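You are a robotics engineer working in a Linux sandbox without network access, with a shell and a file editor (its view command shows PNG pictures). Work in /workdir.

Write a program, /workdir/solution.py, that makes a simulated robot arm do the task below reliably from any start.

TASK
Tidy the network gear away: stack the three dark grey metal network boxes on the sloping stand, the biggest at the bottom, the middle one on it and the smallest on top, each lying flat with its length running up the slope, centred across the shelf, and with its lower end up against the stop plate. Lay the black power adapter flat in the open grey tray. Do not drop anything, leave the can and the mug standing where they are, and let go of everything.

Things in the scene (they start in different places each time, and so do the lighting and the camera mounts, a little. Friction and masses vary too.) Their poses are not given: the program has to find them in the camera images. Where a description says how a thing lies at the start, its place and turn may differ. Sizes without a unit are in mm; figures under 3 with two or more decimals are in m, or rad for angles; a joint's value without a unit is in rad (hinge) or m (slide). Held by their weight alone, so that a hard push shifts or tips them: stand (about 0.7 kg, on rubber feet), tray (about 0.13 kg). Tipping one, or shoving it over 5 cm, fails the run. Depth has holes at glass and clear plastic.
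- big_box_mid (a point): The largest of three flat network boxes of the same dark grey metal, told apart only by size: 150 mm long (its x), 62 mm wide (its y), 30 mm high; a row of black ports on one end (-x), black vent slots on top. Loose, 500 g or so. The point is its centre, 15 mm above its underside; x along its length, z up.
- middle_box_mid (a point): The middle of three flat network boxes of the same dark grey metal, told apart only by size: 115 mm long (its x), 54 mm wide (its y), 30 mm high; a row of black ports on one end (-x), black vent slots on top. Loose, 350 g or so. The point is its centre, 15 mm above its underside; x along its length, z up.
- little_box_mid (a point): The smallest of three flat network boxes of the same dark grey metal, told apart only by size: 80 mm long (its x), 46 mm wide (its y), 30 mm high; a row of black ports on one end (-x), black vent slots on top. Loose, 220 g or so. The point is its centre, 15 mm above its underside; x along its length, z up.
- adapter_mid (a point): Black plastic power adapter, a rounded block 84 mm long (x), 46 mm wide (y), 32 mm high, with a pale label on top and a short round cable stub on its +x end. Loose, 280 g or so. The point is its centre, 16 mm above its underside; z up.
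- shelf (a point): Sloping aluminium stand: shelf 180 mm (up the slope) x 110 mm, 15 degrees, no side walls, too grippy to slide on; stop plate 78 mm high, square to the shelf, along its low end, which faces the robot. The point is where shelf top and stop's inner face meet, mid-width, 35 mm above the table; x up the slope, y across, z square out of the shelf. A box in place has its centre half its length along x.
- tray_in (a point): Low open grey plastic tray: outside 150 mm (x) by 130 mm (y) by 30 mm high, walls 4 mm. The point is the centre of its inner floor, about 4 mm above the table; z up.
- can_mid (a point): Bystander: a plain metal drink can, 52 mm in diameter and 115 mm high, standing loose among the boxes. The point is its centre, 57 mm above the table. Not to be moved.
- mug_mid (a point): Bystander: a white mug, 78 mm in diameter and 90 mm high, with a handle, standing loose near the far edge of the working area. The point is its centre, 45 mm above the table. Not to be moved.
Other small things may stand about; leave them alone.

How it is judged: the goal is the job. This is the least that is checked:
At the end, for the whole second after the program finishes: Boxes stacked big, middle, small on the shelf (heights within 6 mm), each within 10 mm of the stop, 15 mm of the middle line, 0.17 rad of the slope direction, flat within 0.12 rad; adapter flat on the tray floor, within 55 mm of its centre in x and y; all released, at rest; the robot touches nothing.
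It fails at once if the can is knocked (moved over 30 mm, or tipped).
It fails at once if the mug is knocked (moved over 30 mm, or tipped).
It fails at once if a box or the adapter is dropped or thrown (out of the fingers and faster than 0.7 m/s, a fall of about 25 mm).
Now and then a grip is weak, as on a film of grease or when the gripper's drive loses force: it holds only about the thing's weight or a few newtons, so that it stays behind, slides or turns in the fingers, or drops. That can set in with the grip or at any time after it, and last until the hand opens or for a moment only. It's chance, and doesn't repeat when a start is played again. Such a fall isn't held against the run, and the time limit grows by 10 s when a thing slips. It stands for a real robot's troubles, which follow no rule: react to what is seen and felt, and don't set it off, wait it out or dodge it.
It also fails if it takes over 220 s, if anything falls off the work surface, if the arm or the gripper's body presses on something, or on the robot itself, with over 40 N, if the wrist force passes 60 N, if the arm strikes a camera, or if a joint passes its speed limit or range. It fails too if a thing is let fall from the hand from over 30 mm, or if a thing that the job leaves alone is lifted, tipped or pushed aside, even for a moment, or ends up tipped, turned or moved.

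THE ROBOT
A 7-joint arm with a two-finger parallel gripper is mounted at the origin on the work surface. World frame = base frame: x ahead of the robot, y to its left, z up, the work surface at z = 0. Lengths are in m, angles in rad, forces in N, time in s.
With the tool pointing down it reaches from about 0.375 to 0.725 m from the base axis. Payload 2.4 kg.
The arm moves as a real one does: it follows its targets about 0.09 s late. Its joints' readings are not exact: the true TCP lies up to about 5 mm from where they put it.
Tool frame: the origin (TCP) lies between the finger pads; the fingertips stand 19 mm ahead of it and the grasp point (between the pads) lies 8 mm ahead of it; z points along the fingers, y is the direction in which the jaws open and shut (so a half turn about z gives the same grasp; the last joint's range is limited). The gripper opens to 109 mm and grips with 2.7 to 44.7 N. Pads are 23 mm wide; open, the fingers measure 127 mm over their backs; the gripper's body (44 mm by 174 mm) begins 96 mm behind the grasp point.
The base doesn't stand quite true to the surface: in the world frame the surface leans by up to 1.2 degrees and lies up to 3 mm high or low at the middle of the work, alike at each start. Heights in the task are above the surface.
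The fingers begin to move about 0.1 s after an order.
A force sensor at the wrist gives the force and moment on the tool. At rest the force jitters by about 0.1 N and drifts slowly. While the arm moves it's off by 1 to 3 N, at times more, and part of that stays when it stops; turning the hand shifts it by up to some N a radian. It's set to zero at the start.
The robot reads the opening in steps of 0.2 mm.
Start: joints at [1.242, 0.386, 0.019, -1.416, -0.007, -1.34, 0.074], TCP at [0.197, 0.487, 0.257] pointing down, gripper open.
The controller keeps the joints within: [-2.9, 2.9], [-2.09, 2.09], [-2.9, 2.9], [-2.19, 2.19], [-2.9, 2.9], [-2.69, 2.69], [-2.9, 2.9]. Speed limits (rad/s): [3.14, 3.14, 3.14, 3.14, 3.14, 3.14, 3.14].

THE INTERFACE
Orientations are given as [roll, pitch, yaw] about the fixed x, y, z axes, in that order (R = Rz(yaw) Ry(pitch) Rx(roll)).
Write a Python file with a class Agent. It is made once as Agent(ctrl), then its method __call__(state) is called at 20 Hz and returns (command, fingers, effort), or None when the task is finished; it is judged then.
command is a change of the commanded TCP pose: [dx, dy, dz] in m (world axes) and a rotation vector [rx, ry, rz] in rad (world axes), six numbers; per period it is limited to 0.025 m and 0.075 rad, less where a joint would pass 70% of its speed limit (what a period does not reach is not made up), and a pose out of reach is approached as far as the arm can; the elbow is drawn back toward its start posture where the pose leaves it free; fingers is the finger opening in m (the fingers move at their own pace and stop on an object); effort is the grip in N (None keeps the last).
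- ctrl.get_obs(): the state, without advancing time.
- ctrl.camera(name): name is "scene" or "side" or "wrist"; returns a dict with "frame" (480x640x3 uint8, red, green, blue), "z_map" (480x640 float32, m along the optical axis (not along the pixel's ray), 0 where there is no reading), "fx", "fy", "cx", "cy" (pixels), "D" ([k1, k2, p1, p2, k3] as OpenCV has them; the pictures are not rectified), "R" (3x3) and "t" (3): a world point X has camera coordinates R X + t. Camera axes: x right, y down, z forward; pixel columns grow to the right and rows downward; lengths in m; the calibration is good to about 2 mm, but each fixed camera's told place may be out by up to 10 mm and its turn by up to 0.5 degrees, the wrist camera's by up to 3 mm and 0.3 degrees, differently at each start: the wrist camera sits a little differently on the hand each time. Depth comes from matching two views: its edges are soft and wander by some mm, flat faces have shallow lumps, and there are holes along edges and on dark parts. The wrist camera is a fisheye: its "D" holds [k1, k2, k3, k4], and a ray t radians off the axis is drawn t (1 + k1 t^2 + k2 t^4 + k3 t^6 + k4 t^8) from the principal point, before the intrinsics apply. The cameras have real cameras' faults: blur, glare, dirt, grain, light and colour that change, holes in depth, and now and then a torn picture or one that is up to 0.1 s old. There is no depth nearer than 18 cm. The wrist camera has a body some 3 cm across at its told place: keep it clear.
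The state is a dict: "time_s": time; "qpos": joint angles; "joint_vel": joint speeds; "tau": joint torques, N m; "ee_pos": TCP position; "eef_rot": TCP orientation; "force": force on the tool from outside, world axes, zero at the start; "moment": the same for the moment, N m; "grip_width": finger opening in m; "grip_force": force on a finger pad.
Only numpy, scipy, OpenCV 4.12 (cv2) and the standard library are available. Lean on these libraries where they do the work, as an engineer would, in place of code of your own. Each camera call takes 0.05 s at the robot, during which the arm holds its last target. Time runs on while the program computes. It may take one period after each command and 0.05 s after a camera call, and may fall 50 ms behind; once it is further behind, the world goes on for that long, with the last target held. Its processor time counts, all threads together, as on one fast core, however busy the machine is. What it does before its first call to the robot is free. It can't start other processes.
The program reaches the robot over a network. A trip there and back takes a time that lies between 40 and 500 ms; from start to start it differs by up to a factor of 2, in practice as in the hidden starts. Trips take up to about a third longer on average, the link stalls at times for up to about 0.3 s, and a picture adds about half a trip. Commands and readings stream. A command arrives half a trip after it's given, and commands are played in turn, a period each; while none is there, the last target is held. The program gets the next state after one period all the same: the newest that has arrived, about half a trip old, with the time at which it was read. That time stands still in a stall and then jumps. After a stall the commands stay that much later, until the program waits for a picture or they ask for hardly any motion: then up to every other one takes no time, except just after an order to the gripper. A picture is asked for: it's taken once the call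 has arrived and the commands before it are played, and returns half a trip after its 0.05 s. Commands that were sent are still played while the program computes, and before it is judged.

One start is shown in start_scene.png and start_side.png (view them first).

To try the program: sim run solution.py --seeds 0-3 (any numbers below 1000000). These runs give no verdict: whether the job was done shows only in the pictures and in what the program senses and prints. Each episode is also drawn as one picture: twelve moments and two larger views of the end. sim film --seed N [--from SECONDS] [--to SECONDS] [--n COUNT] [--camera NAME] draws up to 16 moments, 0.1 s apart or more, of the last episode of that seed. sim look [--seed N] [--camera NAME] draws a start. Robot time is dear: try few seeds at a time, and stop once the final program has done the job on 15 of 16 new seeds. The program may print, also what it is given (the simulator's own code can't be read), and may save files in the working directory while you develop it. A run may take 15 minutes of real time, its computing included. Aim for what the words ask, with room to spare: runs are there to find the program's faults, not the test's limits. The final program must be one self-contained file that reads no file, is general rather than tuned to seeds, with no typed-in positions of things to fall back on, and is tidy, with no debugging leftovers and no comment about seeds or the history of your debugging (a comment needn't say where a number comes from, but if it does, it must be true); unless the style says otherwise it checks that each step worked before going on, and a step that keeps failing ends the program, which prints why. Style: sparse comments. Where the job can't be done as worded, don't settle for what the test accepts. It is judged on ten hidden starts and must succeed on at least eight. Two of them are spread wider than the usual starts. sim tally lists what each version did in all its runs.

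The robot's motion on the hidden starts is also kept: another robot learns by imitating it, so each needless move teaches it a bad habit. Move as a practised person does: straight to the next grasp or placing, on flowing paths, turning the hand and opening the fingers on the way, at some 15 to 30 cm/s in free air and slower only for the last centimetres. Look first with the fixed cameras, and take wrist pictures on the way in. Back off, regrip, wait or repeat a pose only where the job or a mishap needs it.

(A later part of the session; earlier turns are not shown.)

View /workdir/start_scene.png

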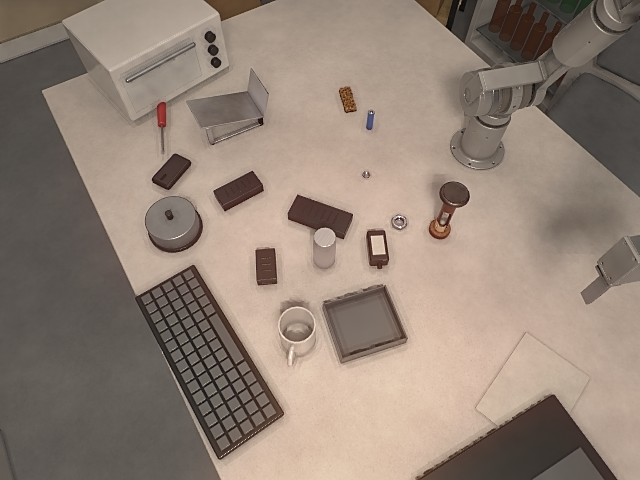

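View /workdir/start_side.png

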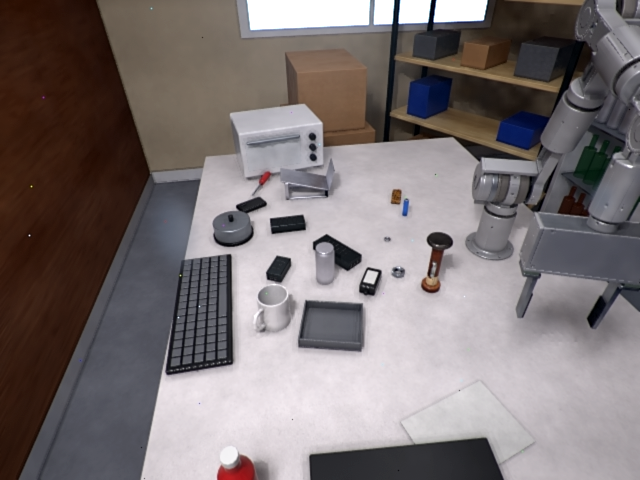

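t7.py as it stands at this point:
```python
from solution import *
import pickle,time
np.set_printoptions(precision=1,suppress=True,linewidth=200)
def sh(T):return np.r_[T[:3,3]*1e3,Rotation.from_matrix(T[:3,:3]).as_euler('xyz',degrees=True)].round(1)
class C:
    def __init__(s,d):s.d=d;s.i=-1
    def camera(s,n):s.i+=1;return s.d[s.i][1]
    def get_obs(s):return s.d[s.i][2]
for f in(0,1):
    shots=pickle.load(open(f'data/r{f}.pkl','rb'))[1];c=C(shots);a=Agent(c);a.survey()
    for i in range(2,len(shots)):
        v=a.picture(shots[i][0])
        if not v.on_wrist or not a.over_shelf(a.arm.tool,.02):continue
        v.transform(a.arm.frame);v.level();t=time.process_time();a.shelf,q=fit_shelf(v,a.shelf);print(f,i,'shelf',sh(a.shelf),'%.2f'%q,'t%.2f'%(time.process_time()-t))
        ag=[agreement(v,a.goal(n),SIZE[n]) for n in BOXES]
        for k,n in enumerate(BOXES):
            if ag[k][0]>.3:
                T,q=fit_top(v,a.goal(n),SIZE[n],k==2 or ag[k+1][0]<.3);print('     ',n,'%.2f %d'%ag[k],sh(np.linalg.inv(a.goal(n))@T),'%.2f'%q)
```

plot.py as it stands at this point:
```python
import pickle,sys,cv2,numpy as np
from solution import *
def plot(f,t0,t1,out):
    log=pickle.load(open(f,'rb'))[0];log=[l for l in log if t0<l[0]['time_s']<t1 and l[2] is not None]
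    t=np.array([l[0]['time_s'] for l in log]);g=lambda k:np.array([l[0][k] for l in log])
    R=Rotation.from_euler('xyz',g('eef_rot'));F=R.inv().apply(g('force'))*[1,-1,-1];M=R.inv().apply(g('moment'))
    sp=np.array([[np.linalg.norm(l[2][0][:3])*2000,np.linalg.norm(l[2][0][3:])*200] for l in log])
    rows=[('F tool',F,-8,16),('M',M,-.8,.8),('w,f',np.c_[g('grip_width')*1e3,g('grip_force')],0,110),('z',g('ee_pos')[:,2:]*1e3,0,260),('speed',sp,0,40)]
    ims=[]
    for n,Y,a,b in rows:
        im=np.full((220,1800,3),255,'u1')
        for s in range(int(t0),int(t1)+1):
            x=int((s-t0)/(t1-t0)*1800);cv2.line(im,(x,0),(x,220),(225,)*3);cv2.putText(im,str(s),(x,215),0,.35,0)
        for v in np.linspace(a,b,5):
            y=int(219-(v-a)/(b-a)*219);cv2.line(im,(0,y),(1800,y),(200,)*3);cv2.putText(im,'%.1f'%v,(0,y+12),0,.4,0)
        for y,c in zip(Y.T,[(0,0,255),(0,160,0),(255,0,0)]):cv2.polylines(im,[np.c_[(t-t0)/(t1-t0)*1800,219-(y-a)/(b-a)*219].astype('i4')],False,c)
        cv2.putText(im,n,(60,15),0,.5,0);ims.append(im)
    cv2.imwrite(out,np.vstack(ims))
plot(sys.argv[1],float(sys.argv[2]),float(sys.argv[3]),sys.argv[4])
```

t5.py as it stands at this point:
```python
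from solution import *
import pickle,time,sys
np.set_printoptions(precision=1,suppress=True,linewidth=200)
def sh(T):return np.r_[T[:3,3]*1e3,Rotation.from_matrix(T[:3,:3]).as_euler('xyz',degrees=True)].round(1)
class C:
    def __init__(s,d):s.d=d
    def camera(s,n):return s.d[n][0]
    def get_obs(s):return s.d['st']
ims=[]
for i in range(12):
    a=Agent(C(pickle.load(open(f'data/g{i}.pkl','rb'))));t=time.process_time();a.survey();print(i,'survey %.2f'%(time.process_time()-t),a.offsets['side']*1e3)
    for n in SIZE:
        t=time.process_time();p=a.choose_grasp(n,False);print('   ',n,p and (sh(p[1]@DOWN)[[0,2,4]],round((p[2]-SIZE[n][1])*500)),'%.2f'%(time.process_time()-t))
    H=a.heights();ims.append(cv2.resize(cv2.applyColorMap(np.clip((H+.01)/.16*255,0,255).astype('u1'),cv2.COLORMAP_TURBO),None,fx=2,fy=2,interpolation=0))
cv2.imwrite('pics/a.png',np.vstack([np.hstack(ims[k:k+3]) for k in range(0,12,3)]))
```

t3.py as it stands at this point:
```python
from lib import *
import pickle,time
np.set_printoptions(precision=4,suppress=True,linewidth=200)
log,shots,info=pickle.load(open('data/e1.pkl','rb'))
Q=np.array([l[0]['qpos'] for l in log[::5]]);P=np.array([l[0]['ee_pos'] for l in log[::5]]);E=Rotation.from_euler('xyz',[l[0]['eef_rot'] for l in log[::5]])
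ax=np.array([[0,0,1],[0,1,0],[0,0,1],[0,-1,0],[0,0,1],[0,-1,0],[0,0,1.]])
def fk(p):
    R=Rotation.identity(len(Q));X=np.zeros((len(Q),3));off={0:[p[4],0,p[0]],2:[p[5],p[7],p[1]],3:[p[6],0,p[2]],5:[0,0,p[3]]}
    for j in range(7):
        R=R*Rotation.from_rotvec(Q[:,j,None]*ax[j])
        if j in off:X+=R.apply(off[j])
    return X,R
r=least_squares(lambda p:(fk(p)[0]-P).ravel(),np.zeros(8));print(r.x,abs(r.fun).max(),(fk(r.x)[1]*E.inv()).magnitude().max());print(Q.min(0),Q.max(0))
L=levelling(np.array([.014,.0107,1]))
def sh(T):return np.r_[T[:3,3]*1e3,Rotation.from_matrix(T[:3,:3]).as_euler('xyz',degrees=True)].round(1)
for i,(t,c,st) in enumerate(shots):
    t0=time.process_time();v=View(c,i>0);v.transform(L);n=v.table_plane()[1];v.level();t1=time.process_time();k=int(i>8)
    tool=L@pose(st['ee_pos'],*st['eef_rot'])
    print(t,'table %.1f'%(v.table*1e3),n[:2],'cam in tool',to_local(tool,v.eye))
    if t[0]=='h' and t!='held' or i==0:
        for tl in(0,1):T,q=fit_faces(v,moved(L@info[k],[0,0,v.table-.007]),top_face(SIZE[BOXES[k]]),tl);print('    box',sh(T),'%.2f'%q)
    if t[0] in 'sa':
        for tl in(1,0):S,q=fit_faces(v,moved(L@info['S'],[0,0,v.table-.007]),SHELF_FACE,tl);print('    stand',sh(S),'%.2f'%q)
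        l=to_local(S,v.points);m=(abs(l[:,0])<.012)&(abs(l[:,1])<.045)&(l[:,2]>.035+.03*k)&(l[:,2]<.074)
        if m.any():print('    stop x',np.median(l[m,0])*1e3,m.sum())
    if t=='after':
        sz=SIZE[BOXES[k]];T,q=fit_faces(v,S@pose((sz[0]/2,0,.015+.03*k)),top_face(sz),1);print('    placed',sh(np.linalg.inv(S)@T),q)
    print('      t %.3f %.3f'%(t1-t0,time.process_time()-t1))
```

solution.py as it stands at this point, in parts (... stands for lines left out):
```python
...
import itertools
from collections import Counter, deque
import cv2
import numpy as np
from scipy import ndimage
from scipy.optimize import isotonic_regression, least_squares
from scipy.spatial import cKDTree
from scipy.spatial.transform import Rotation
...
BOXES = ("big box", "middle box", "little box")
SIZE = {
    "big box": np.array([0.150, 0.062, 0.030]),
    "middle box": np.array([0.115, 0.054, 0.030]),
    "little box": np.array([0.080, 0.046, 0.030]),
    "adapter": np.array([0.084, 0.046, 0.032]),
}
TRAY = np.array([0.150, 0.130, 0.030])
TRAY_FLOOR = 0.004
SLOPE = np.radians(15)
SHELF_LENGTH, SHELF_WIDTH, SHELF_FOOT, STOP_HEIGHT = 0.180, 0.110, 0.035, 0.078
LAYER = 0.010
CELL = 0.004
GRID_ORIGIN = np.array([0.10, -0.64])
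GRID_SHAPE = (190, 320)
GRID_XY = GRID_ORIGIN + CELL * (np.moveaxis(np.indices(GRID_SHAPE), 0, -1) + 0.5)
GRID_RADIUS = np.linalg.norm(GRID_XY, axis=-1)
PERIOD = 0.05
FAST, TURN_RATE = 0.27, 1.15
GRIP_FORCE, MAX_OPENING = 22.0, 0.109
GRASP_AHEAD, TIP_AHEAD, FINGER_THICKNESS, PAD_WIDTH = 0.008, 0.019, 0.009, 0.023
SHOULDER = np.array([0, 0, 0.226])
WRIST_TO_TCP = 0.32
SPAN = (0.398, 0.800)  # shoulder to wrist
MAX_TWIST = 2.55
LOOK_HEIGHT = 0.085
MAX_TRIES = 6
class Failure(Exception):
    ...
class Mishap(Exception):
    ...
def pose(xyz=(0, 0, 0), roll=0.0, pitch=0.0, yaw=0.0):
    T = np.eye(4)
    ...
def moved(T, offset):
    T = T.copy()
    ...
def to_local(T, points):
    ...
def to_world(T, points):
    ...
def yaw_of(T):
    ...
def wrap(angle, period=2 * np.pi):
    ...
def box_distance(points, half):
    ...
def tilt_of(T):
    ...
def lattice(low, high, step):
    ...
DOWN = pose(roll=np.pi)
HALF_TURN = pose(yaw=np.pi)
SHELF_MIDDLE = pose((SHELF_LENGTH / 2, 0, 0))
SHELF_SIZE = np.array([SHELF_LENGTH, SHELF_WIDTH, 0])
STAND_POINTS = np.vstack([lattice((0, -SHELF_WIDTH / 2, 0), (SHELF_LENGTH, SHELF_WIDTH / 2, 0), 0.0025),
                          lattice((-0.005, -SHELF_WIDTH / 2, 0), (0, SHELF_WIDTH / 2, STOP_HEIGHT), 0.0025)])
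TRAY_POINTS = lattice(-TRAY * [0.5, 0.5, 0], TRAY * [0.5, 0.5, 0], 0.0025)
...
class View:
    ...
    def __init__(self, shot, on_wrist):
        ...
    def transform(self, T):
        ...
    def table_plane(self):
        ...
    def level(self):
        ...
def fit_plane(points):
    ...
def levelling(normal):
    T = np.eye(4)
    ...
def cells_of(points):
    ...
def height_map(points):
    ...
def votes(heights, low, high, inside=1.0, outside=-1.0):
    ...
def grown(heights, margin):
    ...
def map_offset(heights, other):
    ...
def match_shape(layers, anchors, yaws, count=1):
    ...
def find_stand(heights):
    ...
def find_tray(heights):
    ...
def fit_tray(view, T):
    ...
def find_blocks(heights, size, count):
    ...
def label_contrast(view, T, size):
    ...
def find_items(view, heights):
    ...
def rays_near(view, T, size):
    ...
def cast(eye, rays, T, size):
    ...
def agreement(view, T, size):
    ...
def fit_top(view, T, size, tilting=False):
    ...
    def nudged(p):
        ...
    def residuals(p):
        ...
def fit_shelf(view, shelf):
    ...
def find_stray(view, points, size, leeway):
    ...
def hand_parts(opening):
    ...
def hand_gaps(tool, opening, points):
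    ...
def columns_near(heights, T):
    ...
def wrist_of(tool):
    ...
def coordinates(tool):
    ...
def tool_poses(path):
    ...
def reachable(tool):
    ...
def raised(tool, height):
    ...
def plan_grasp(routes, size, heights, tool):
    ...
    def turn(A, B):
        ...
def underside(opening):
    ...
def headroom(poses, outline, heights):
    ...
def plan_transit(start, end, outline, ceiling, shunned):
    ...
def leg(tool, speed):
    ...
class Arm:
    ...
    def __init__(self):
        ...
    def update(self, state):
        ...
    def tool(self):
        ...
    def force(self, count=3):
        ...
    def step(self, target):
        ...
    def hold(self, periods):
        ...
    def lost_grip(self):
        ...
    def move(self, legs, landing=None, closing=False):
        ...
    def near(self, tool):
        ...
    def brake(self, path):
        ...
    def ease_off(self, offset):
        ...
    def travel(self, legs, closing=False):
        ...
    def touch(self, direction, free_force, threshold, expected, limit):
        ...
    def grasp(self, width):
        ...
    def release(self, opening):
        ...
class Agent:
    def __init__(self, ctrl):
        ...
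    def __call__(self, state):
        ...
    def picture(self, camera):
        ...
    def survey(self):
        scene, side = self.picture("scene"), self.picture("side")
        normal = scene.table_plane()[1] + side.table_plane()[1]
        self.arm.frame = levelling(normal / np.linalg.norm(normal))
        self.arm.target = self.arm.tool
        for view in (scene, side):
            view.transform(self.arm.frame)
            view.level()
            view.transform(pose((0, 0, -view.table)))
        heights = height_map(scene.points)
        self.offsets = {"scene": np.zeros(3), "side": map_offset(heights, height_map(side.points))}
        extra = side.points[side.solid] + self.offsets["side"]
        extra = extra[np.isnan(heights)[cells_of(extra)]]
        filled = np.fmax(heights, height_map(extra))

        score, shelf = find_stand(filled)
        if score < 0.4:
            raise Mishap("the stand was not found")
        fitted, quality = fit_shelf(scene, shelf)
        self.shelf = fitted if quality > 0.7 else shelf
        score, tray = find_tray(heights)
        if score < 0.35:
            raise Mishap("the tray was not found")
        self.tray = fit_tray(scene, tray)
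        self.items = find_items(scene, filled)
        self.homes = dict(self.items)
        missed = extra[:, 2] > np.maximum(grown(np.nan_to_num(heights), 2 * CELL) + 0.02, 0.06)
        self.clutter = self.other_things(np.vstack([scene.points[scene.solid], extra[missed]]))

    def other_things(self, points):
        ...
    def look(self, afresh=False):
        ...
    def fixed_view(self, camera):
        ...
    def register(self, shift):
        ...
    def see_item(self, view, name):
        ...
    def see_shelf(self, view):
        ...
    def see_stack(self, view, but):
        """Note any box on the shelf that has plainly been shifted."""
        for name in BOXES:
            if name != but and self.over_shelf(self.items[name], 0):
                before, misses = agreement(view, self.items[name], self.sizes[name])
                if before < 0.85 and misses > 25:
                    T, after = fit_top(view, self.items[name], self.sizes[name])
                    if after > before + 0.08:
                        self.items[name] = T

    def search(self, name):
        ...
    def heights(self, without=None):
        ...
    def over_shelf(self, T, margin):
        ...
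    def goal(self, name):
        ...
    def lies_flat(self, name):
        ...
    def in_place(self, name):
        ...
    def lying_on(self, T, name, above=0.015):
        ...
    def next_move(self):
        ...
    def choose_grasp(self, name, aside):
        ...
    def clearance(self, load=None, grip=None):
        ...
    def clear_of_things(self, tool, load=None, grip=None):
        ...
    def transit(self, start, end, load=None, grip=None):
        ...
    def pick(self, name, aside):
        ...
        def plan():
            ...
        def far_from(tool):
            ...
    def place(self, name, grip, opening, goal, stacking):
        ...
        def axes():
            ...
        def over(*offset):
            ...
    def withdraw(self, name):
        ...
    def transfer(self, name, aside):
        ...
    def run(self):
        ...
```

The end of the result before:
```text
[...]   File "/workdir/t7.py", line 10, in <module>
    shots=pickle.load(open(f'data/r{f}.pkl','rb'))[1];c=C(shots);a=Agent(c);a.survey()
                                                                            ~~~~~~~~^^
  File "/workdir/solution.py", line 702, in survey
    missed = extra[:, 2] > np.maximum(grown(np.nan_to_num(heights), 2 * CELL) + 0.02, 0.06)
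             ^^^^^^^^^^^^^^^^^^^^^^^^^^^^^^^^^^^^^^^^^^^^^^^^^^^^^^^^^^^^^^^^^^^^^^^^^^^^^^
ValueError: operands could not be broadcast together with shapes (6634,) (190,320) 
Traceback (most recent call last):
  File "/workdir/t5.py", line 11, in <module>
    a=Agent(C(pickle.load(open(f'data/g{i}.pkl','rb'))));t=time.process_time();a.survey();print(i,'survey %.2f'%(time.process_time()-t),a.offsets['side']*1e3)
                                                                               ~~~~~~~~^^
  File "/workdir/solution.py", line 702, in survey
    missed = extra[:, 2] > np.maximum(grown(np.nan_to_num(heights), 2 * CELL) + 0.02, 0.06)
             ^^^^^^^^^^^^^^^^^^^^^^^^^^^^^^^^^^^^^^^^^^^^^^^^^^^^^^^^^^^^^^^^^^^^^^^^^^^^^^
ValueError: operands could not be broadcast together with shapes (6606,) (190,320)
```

```bash
cd /workdir; sed -i 's/2 \* CELL) + 0.02, 0.06)$/2 * CELL) + 0.02, 0.06)[cells_of(extra)]/' solution.py; OMP_NUM_THREADS=1 python3 t7.py;OMP_NUM_THREADS=1 python3 t5.py | grep -v "0. , 1[12].5,  0. \]), 12"; python3 -c "
import cv2;cv2.imwrite('pics/a.png',cv2.resize(cv2.imread('pics/a.png'),None,fx=.5,fy=.5,interpolation=0))"
```

View /workdir/pics/a.png

```text
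0 6 shelf [511.8 288.9  42.   -0.  -15.  -13.2] 1.00 t0.03
      big box 0.97 79 [-1.   2.6  0.   0.   0.1 -1. ] 0.97
0 9 shelf [512.9 289.9  42.   -0.  -15.  -13.9] 0.99 t0.03
      big box 0.92 50 [-1.2  5.   0.1 -0.5 -0.  -1.7] 0.93
      middle box 0.94 120 [-1.8 -1.4  0.2 -0.1  0.2 -0.1] 0.96
0 11 shelf [511.8 289.8  42.5   0.  -15.  -13.7] 0.99 t0.04
      big box 0.94 144 [-1.6  2.9  0.   0.2  0.2 -0.4] 0.97
0 13 shelf [512.4 289.4  42.1   0.  -15.  -13.6] 0.99 t0.03
      big box 0.91 62 [-1.   4.  -0.1 -0.4 -0.  -1.7] 0.93
      middle box 0.95 92 [-1.5 -2.2  0.1 -0.2  0.2  0. ] 0.96
0 15 shelf [513.  290.3  41.9  -0.  -15.  -14.1] 0.99 t0.03
      big box 0.96 12 [-1.2  3.9  0.  -0.4 -0.  -1.7] 0.98
      middle box 0.94 26 [-0.7 -0.7  0.1 -0.8 -0.  -2.9] 0.97
      little box 0.97 28 [-0.4 -4.3  0.  -0.1 -0.1  0.7] 0.99
0 17 shelf [512.3 290.   42.5  -0.  -15.  -13.6] 1.00 t0.03
      big box 0.91 68 [-0.7  4.3  0.2 -0.6 -0.  -2.1] 0.95
      middle box 0.93 126 [-2.3 -2.7  0.1  0.2  0.4 -0.3] 0.95
0 18 shelf [512.3 288.   42.   -0.  -15.  -13.2] 0.99 t0.03
      big box 0.91 57 [-1.3  5.5  0.  -0.7 -0.  -2.6] 0.94
      middle box 0.96 78 [-1.7  0.1  0.2 -0.3  0.2 -0.3] 0.97
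0 19 shelf [511.9 289.   42.   -0.  -15.  -13.3] 0.99 t0.03
      big box 0.90 62 [-0.9  5.   0.1 -0.6 -0.  -2.4] 0.92
      middle box 0.97 50 [-1.9 -0.5  0.2 -0.1  0.3 -0.8] 0.96
0 21 shelf [511.8 289.7  42.4  -0.  -15.  -13.6] 0.99 t0.04
      big box 0.96 93 [-1.5  2.5 -0.1  0.   0.2 -0.1] 0.98
1 6 shelf [476.4 354.6  40.2   0.  -15.   -8.2] 1.00 t0.04
      big box 0.97 80 [-0.6  3.1 -0.1 -0.1  0.2 -0.4] 0.98
1 8 shelf [474.5 354.   40.1   0.  -15.   -8. ] 0.99 t0.03
      big box 0.94 33 [ 0.5  6.9 -0.2 -0.8 -0.  -3. ] 0.94
      middle box 0.97 62 [-0.5  2.3 -0.2 -0.2  0.2 -0.6] 0.96
1 10 shelf [475.  356.6  40.5   0.  -15.   -8.9] 0.99 t0.04
      big box 0.93 58 [-0.1 -1.1 -0.1  1.2 -0.1  4.6] 0.95
      middle box 0.88 100 [-0.4  4.1  0.1 -0.9 -0.  -3.2] 0.90
      little box 0.99 0 [-0.5 -0.9 -0.4  0.3  0.2  0.8] 0.99
1 12 shelf [474.8 356.   40.3   0.  -15.   -8.5] 0.99 t0.03
      big box 0.92 55 [-0.3  5.1  0.  -0.5 -0.  -1.9] 0.93
      middle box 0.96 66 [-1.1  1.7 -0.1 -0.1  0.5 -0.8] 0.95
1 14 shelf [475.3 356.   40.2   0.  -15.   -8.8] 0.99 t0.03
      big box 0.93 35 [-0.7  6.6  0.  -0.7 -0.  -2.5] 0.94
      middle box 0.97 44 [-1.   1.9 -0.1  0.1  0.3 -2. ] 0.97
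1 16 shelf [475.6 356.   40.4   0.  -15.   -8.7] 0.99 t0.04
      big box 0.96 96 [-1.8  3.4  0.   0.   0.3 -0.3] 0.98
1 18 shelf [474.1 355.   40.3   0.  -15.   -8.6] 0.99 t0.04
      big box 0.93 45 [ 0.2  7.1 -0.2 -0.7 -0.  -2.8] 0.94
      middle box 0.97 61 [-1.   2.3 -0.2 -0.1  0.2  0.2] 0.96
1 20 shelf [474.3 357.   40.6   0.  -15.   -8.9] 0.99 t0.04
      big box 0.94 53 [-0.6  7.3  0.  -0.9 -0.  -3.5] 0.96
      middle box 0.91 78 [-0.7  3.9  0.  -0.9 -0.  -3.4] 0.93
      little box 0.99 0 [ 0.2 -1.6 -0.4 -0.1  0.3 -0.8] 0.99
1 22 shelf [475.2 355.9  40.5   0.  -15.   -8.6] 0.99 t0.03
      big box 0.94 22 [-0.4  5.1 -0.3 -0.5 -0.  -1.8] 0.94
      middle box 0.99 3 [-0.8  2.4 -0.1 -0.2  0.  -0.5] 0.99
1 24 shelf [474.7 356.3  40.5   0.  -15.   -8.6] 0.99 t0.04
      big box 0.96 87 [-2.2  2.5 -0.2 -0.5  0.2 -0.1] 0.98
0 survey 0.70 [-8. -8.  0.]
1 survey 0.70 [  0. -12.   0.]
    adapter (array([ 1.4, 13.3, 10. ]), 12) 0.01
2 survey 0.71 [ 0. -4.  0.]
    little box (array([ 4., 13., 30.]), 12) 0.01
3 survey 0.69 [-12.  -4.   0.]
    big box (array([ -1.4,  12.3, -10. ]), 12) 0.01
    adapter (array([ -1.4,  13.3, -10. ]), 12) 0.01
4 survey 0.68 [-4.  8.  0.]
    little box (array([ -1.4,  12.3, -10. ]), 12) 0.01
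5 survey 0.76 [4. 4. 0.]
6 survey 0.81 [12. -8.  0.]
    middle box (array([-10.7,  12.8, -20. ]), 12) 0.02
7 survey 0.70 [8. 4. 0.]
8 survey 0.70 [-8. -4.  0.]
    middle box (array([ -9.4,  12.3, -10. ]), 12) 0.02
    little box (array([-8. , 11.5,  0. ]), 12) 0.01
9 survey 0.72 [-12.   4.   0.]
10 survey 0.75 [-4.  0.  0.]
11 survey 0.73 [-12.  -4.   0.]
    big box (array([10.7, 12.8, 20. ]), 12) 0.05
```

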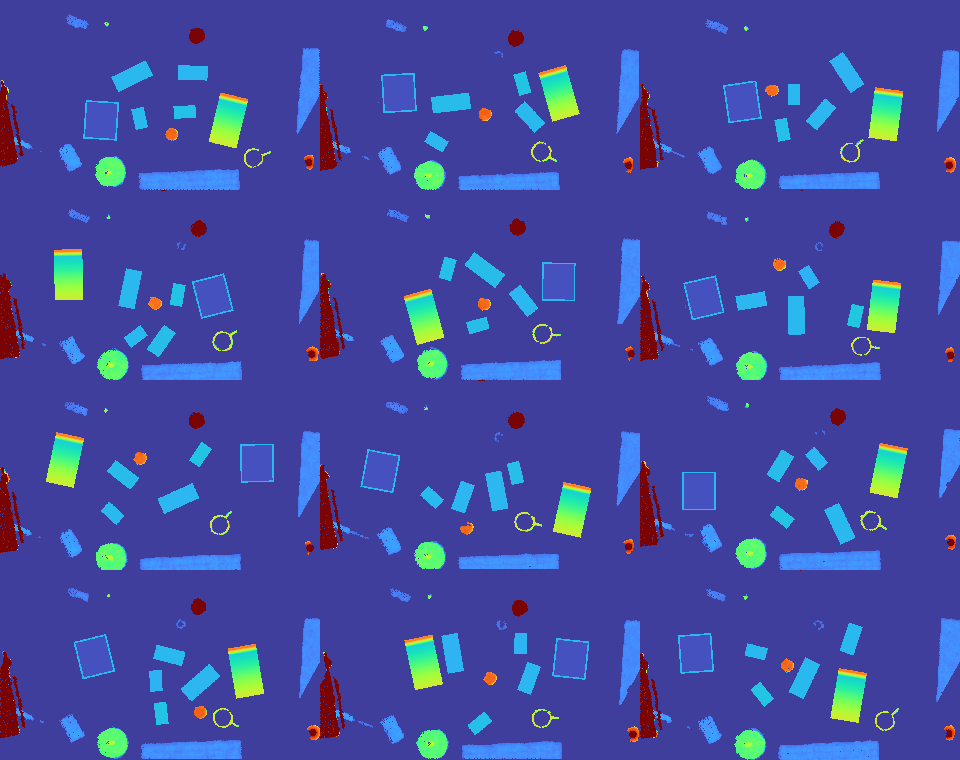

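```bash
cd /workdir; sed -i 's/if before < 0.85 and misses > 25/if before < 0.8 and misses > 25/' solution.py; rm data/r*.pkl; cat solution.py hook.py > dev.py; sim run dev.py --seeds 10-11;  sim run dev.py --seeds 5-6
```

```text
seed 10: ran (61.1 s, 1.67 s of it while the program computed)
  peaks (forces smoothed over 0.04 s; joint_speed as a share of its limit): {'wrist_N': 22.58, 'joint_speed': 0.44}
  printed:
    7.8 adapter  grip [-0.9 12.4  0. ] slack 12   touch True went 8.4 in 1.4s  -> err [ 1.1  2.2 -1.  -0.   0.1 -1.1] True
    20.3 big box  grip [ 0.3 11.   0. ] slack 12   touch True went 5.2 in 1.0s   touch True went 7.4 in 1.1s  -> err [-1.1  1.1 -0.1 -0.2  0.2 -0.7] True
    33.2 middle box  grip [ 0.2 11.3  0. ] slack 12Trouble with the middle box: it slipped out of the fingers.
      -> err [ 159.1  399.5 -125.5    7.9  -12.7  147.7] False
    39.0 middle box  grip [ 0.7 11.6  0. ] slack 12   touch True went 5.2 in 0.9s   touch True went 7.6 in 1.2s  -> err [-2.   3.5  0.1 -0.3  0.3 -0.7] True
    51.6 little box  grip [ 0.  11.4  0. ] slack 12   touch True went 5.2 in 1.0s   touch True went 9.4 in 1.6s  -> err [ 0.5  1.5 -0.2 -0.2 -0.   0.2] True
    Done: the boxes are stacked and the adapter is in the tray.
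    saved 1
seed 11: ran (52.55 s, 1.41 s of it while the program computed)
  peaks (forces smoothed over 0.04 s; joint_speed as a share of its limit): {'wrist_N': 21.57, 'joint_speed': 0.59}
  printed:
    7.9 adapter  grip [-0.5 12.1  0. ] slack 12   touch True went 7.2 in 1.2s  -> err [ 1.  -4.1 -0.   0.2 -0.1  2.1] True
    19.1 big box  grip [ 2.7 12.8 30. ] slack 12   touch True went 0.0 in 0.0s   touch True went 6.0 in 0.8s  -> err [-2.5  3.3  0.3  0.2  1.   0. ] True
    30.5 middle box  grip [ 1.3 11.1  0. ] slack 12   touch True went 4.4 in 0.7s   touch True went 10.0 in 1.8s  -> err [-1.2 -2.2 -0.  -0.1  0.2 -0.5] True
    42.5 little box  grip [ 0.4 11.4  0. ] slack 12   touch True went 5.8 in 1.0s   touch True went 9.6 in 1.7s  -> err [-0.5 -2.3 -0.   0.3  0.2 -0.2] True
    Done: the boxes are stacked and the adapter is in the tray.
    saved 0
seed 10 drawn, picture: /workdir/pics/film_18_10.png
seed 11 drawn, picture: /workdir/pics/film_18_11.png
2 run
seed 5: ran (54.41 s, 1.37 s of it while the program computed)
  peaks (forces smoothed over 0.04 s; joint_speed as a share of its limit): {'wrist_N': 17.25, 'joint_speed': 0.39}
  printed:
    6.9 adapter  grip [ 0.4 12.3  0. ] slack 12   touch True went 7.2 in 1.0s  -> err [-0.1 -4.9 -0.2 -0.   0.3  1.6] True
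    18.6 big box  grip [ 1.1 11.4  0. ] slack 12   touch True went 4.8 in 0.9s   touch True went 7.4 in 1.2s  -> err [-0.1  4.3 -0.   0.1  0.  -0.7] True
    32.3 middle box  grip [ 0.6 11.3  0. ] slack 12   touch True went 6.0 in 1.0s   touch True went 6.8 in 1.1s  -> err [-2.  -2.8  0.  -0.1  0.3 -0.6] True
    44.7 little box  grip [-0.1 11.1  0. ] slack 12   touch True went 6.6 in 1.2s   touch True went 10.2 in 1.9s  -> err [-1.2  0.6 -0.  -0.   0.1 -0.9] True
    Done: the boxes are stacked and the adapter is in the tray.
    saved 3
seed 6: ran (47.85 s, 1.5 s of it while the program computed)
  peaks (forces smoothed over 0.04 s; joint_speed as a share of its limit): {'wrist_N': 21.14, 'joint_speed': 0.45}
  printed:
    5.9 adapter  grip [-1.1 12.1  0. ] slack 12   touch True went 6.8 in 1.0s  -> err [  -5.4   -1.8   -1.2    0.     0.1 -179.8] True
    15.5 big box  grip [-0.6 11.2  0. ] slack 12   touch True went 3.4 in 0.4s   touch True went 6.4 in 0.8s  -> err [-1.1 -1.7 -0.1 -0.2  0.2 -0.8] True
    28.5 middle box  grip [ -8.7  12.7 -20. ] slack 12   touch True went 4.2 in 0.6s   touch True went 7.2 in 1.1s  -> err [ 1.8  1.6 -0.1  0.  -0.   0.1] True
    39.2 little box  grip [ 1.7 11.4  0. ] slack 12   touch True went 3.8 in 0.5s   touch True went 9.0 in 1.5s  -> err [-0.5  1.9 -0.3  0.2  0.   0.6] True
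    Done: the boxes are stacked and the adapter is in the tray.
    saved 2
seed 5 drawn, picture: /workdir/pics/film_20_5.png
seed 6 drawn, picture: /workdir/pics/film_20_6.png
2 run
```

```bash
cd /workdir; python3 plot.py data/r0.pkl 15 29 pics/a.png; python3 plot.py data/r1.pkl 30 44 pics/b.png;python3 plot.py data/r2.pkl 18 47 pics/c.png; python3 -c "
import cv2,numpy as np
a,b,c=[cv2.imread(f'pics/{k}.png') for k in 'abc'];cv2.imwrite('pics/a.png',np.vstack([a[:440],a[660:880],c[:440],b[:220],b[440:]]))"; sim film --seed 11 --from 17 --to 27 --n 12 --camera side
```

View /workdir/pics/a.png

View /workdir/pics/film_18_11.png

```text
picture: /workdir/pics/part_0_11.png
```

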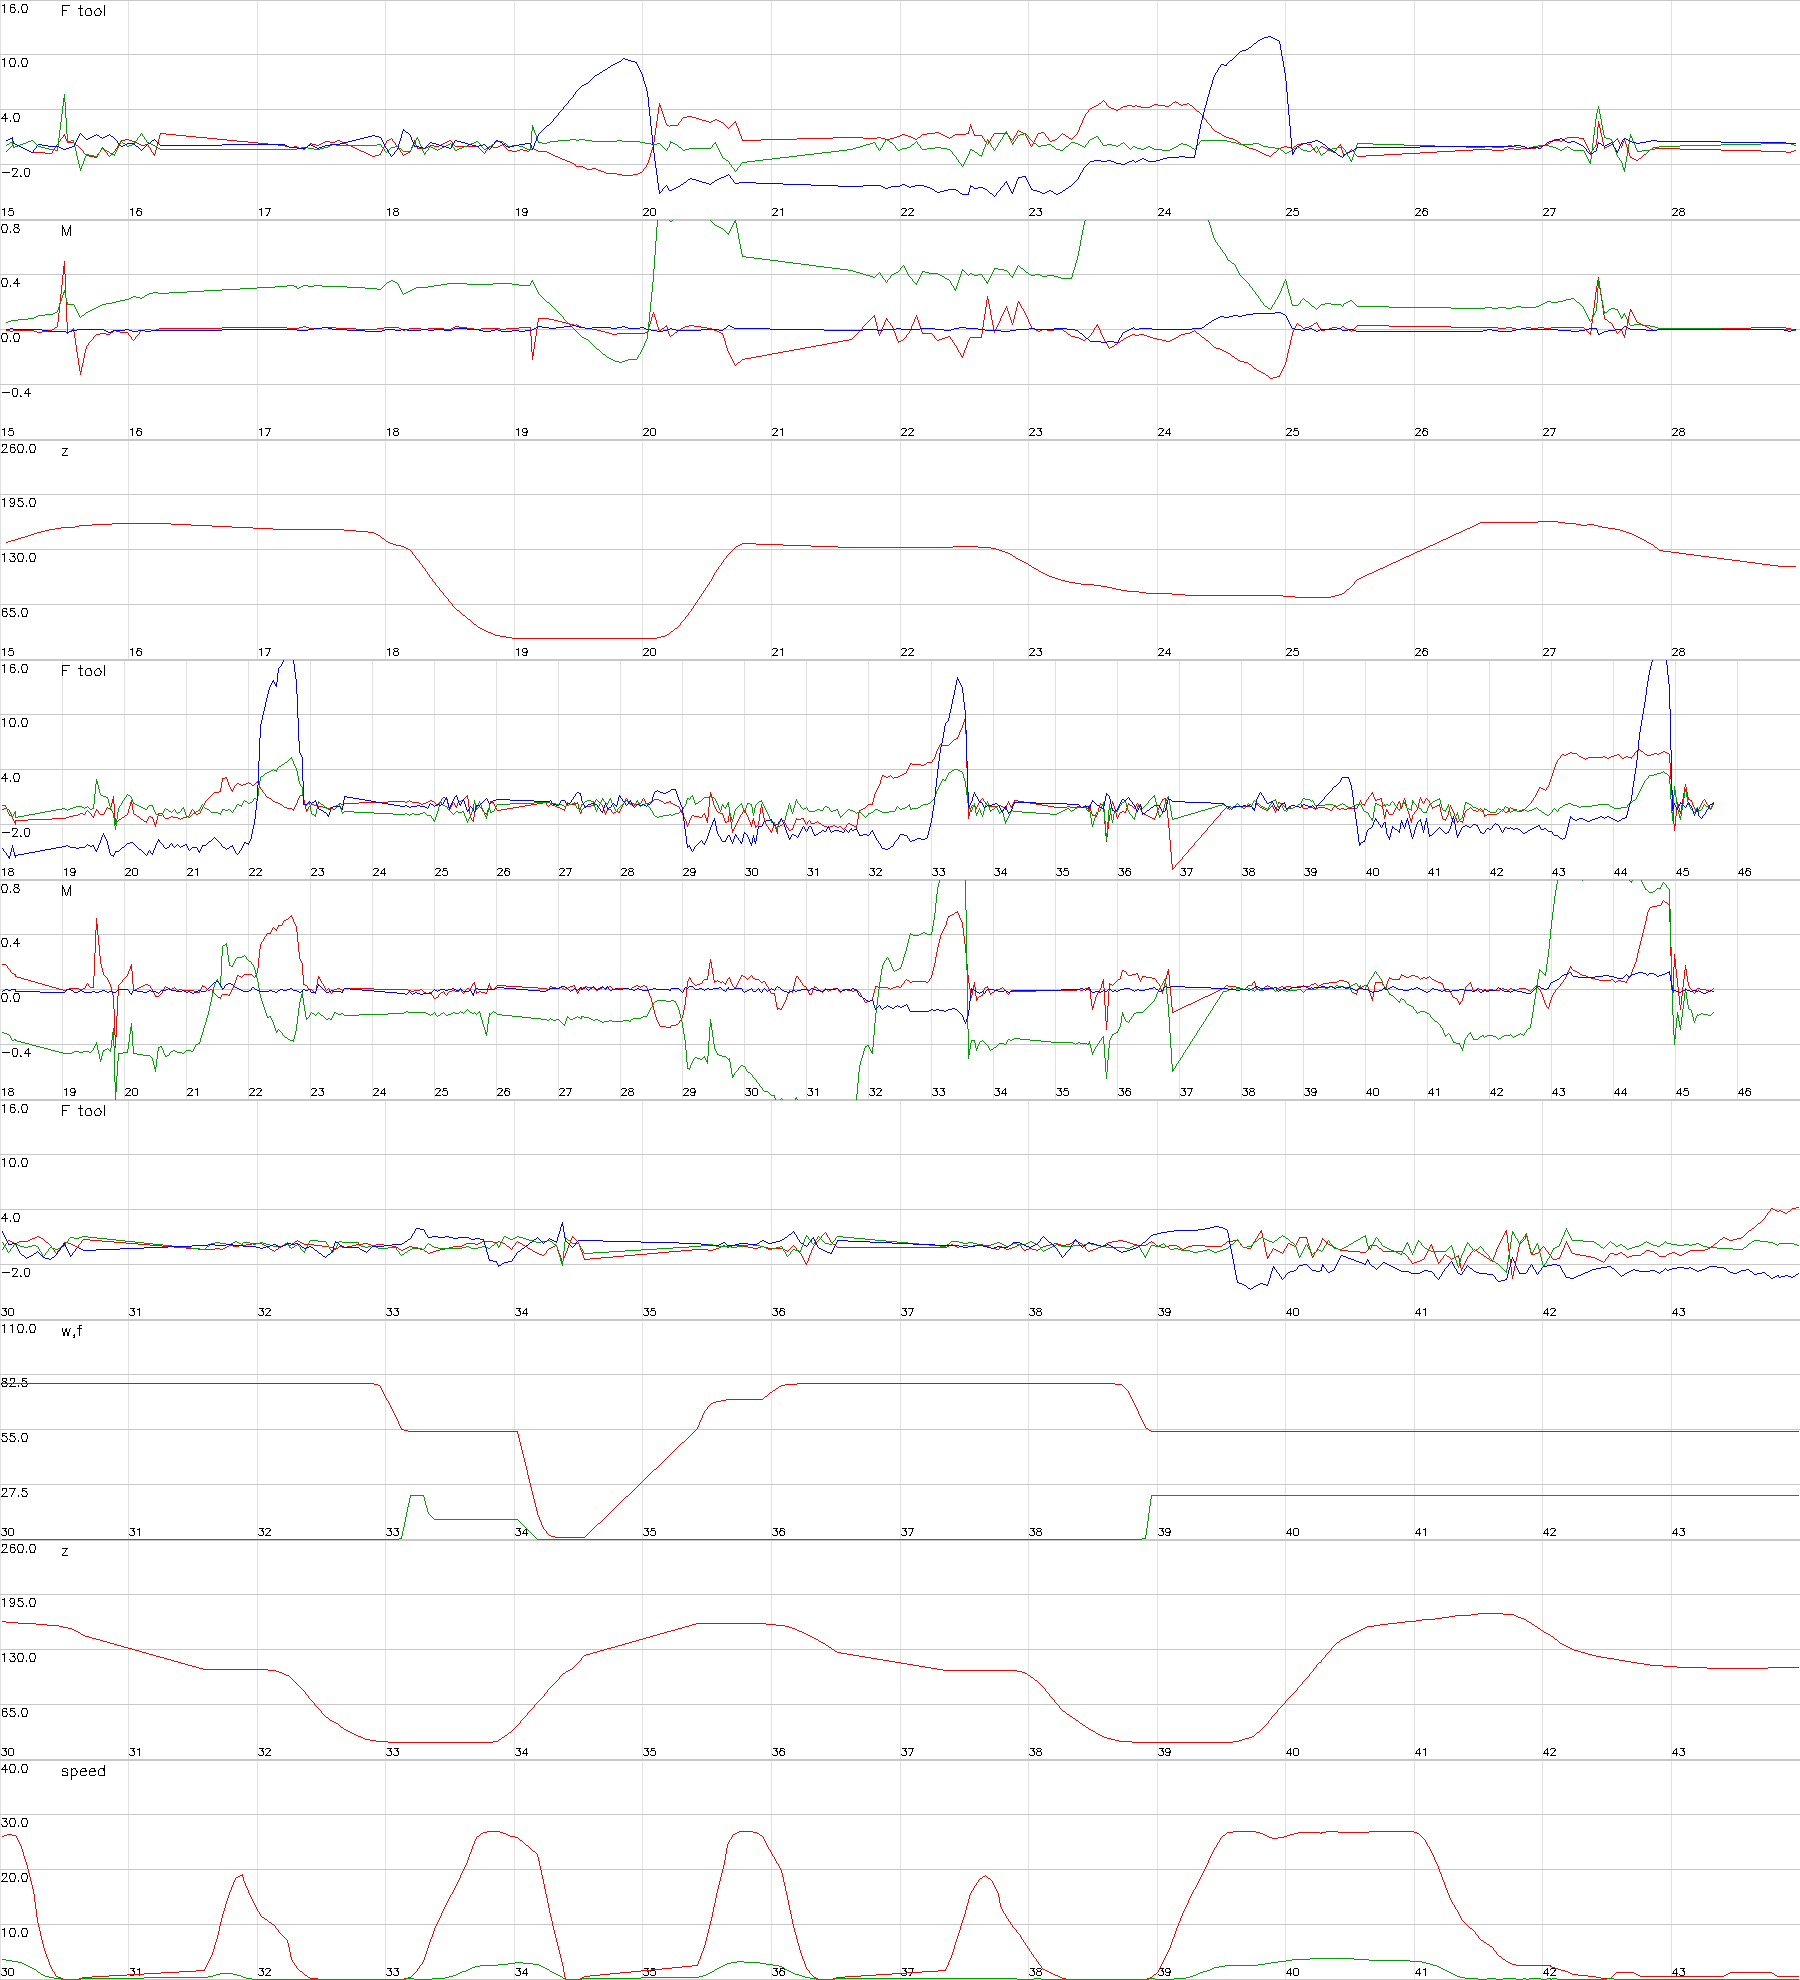

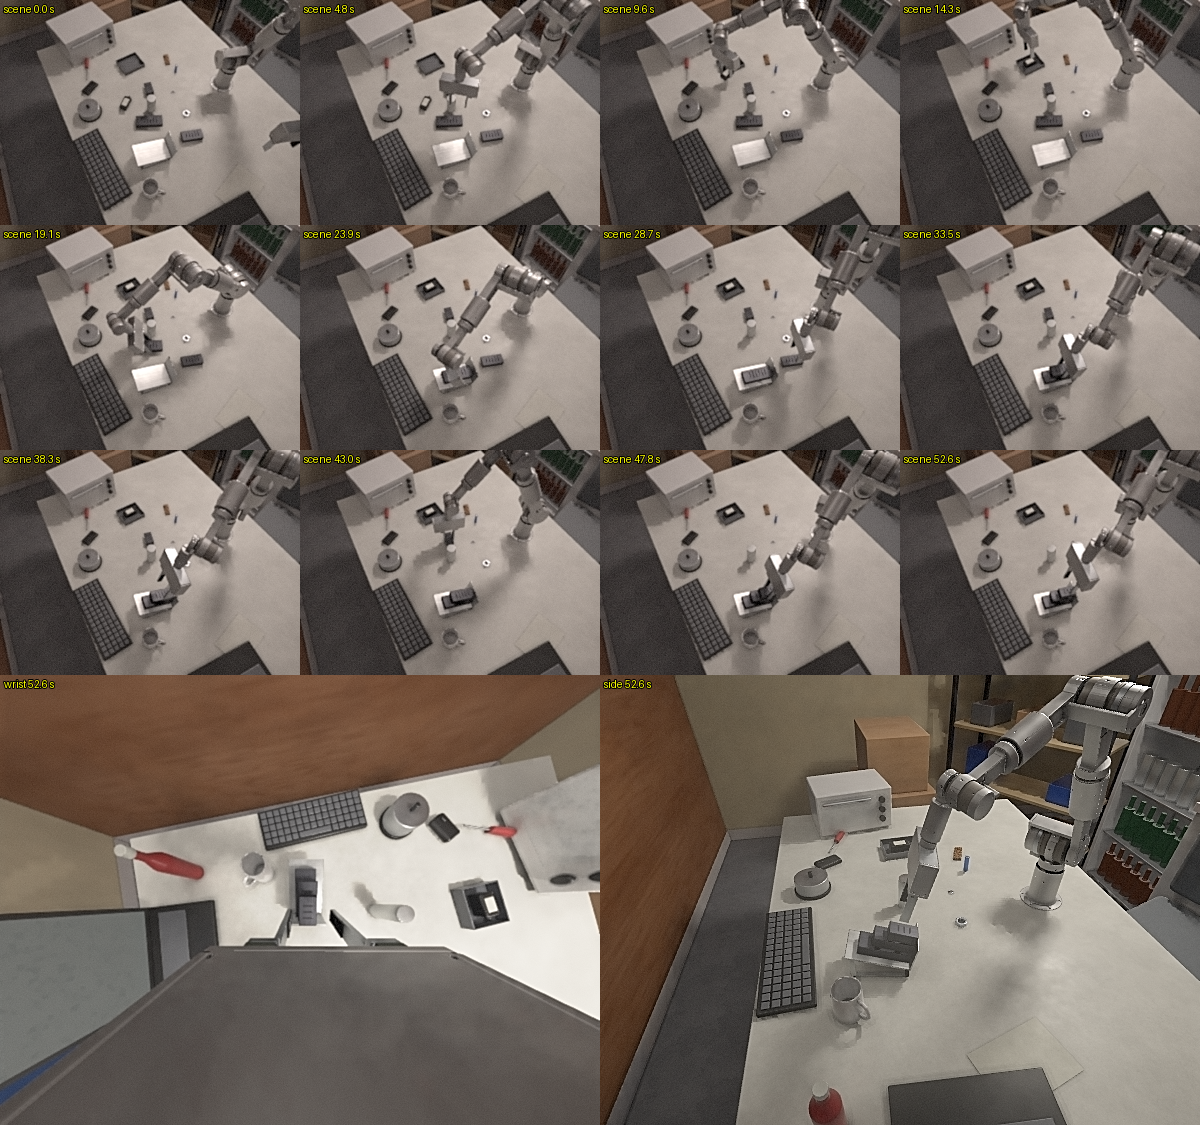

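```bash
cd /workdir; cat > t8.py <<'E'
exec(open('t7.py').read().split('for f in')[0])
import sys
log,shots=pickle.load(open(f'data/r{sys.argv[1]}.pkl','rb'));c=C(shots);a=Agent(c);a.survey();print(sh(a.shelf));ims=[];dd=[]
for i in range(2,len(shots)):
    v=a.picture(shots[i][0])
    if not v.on_wrist:print(i,shots[i][0]);continue
    v.transform(a.arm.frame);n=v.table_plane()[1];e=to_local(a.arm.tool,v.eye);v.level();print(i,'%.1f'%a.arm.state['time_s'],sh(a.arm.tool),'table %.1f'%(v.table*1e3),n[:2]*1e3,e*1e3,abs(a.arm.state['joint_vel']).max().round(3))
    if a.over_shelf(a.arm.tool,.1):S,q=fit_shelf(v,moved(a.shelf,[0,0,.005]));print('      shelf',sh(S),q)
    for n,T in a.items.items():
        if np.linalg.norm(T[:2,3]-a.arm.tool[:2,3])<.03:T2,q=fit_top(v,moved(T,[0,0,.005]),SIZE[n]);print('      ',n,sh(T),sh(T2),q)
    if str(i) in sys.argv[2:]:
        s=shots[i][1];ims.append(cv2.resize(s['frame'][70:330,190:450,::-1],None,fx=2,fy=2,interpolation=2))
        z=s['z_map'][70:330,190:450];im=cv2.applyColorMap(np.clip((z-.18)/.17*255,0,255).astype('u1'),cv2.COLORMAP_TURBO);im[z==0]=0;dd.append(cv2.resize(im,None,fx=2,fy=2,interpolation=0))
if ims:cv2.imwrite('pics/c.png',np.vstack([np.hstack(ims),np.hstack(dd)]))
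E
python3 t8.py 0 4 5 6
```

View /workdir/pics/c.png

```text
[529.2 207.3  35.5  -0.  -15.   -9.8]
2 6.2 [ 600.2 -151.5  114.6  179.9   -0.1   38.8] table 4.0 [3.5 5.6] [  69.3  -19.9 -158.6] 0.007
       adapter [ 596.8 -151.3   16.9    0.     0.    39. ] [ 593.9 -152.3   20.2    0.     0.    38.9] 0.9924698795180723
3 13.8 [ 429.5 -417.4  124.6  180.     0.     3.9] table 4.0 [6.5 2.2] [  69.4  -20.  -157.8] 0.003
4 17.1 [535.   12.5 162.4 179.9  29.8 -25.9] table 5.4 [8.2 6.3] [  68.1  -22.1 -158.3] 0.004
       big box [533.6  17.1  14.8   0.    0.  154.3] [529.6  19.3  20.4   0.    0.  153.3] 0.9961523662947287
5 21.5 [584.1  80.2 143.2 179.8  15.  -10.1] table 4.5 [6.7 8.8] [  67.9  -24.  -158.5] 0.066
      shelf [520.  209.6  38.1  -0.  -15.  -10.8] 0.9977548271216884
6 26.4 [ 588.4  200.1  173.8 -179.8   15.1  -10.5] table 4.3 [ 5.8 10. ] [  69.8  -19.4 -157.5] 0.006
      shelf [520.9 208.7  40.1   0.  -15.  -11.1] 0.984916009598903
7 28.8 [ 371.6  207.8  117.6 -180.    -0.1  -17.9] table 4.3 [ 5.7 10.3] [  69.2  -20.4 -158.3] 0.003
       middle box [375.7 204.9  14.9   0.    0.  162. ] [373.4 205.7  19.4   0.    0.  160.7] 0.9953314659197012
8 37.8 [560.7 200.6 196.3 179.9 -14.9 -11.3] table 3.3 [ 4.8 10.8] [  69.5  -19.5 -157.4] 0.003
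      shelf [520.7 208.3  39.    0.  -15.  -11.3] 0.9944812362030905
9 40.8 [ 424.9 -174.7  116.4 -180.    -0.1   76.5] table 4.6 [1.2 1.5] [  70.7  -19.4 -159.4] 0.005
       little box [ 427.1 -175.5   14.9    0.     0.    76.5] [ 424.7 -177.3   19.7    0.     0.    76.1] 0.9921259842519685
10 50.9 [534.2 205.5 221.2 180.  -15.  -11.2] table 3.3 [ 4.5 11.1] [  69.4  -19.4 -157.4] 0.001
      shelf [520.4 208.8  39.   -0.  -15.  -11.6] 0.9933466400532269
```

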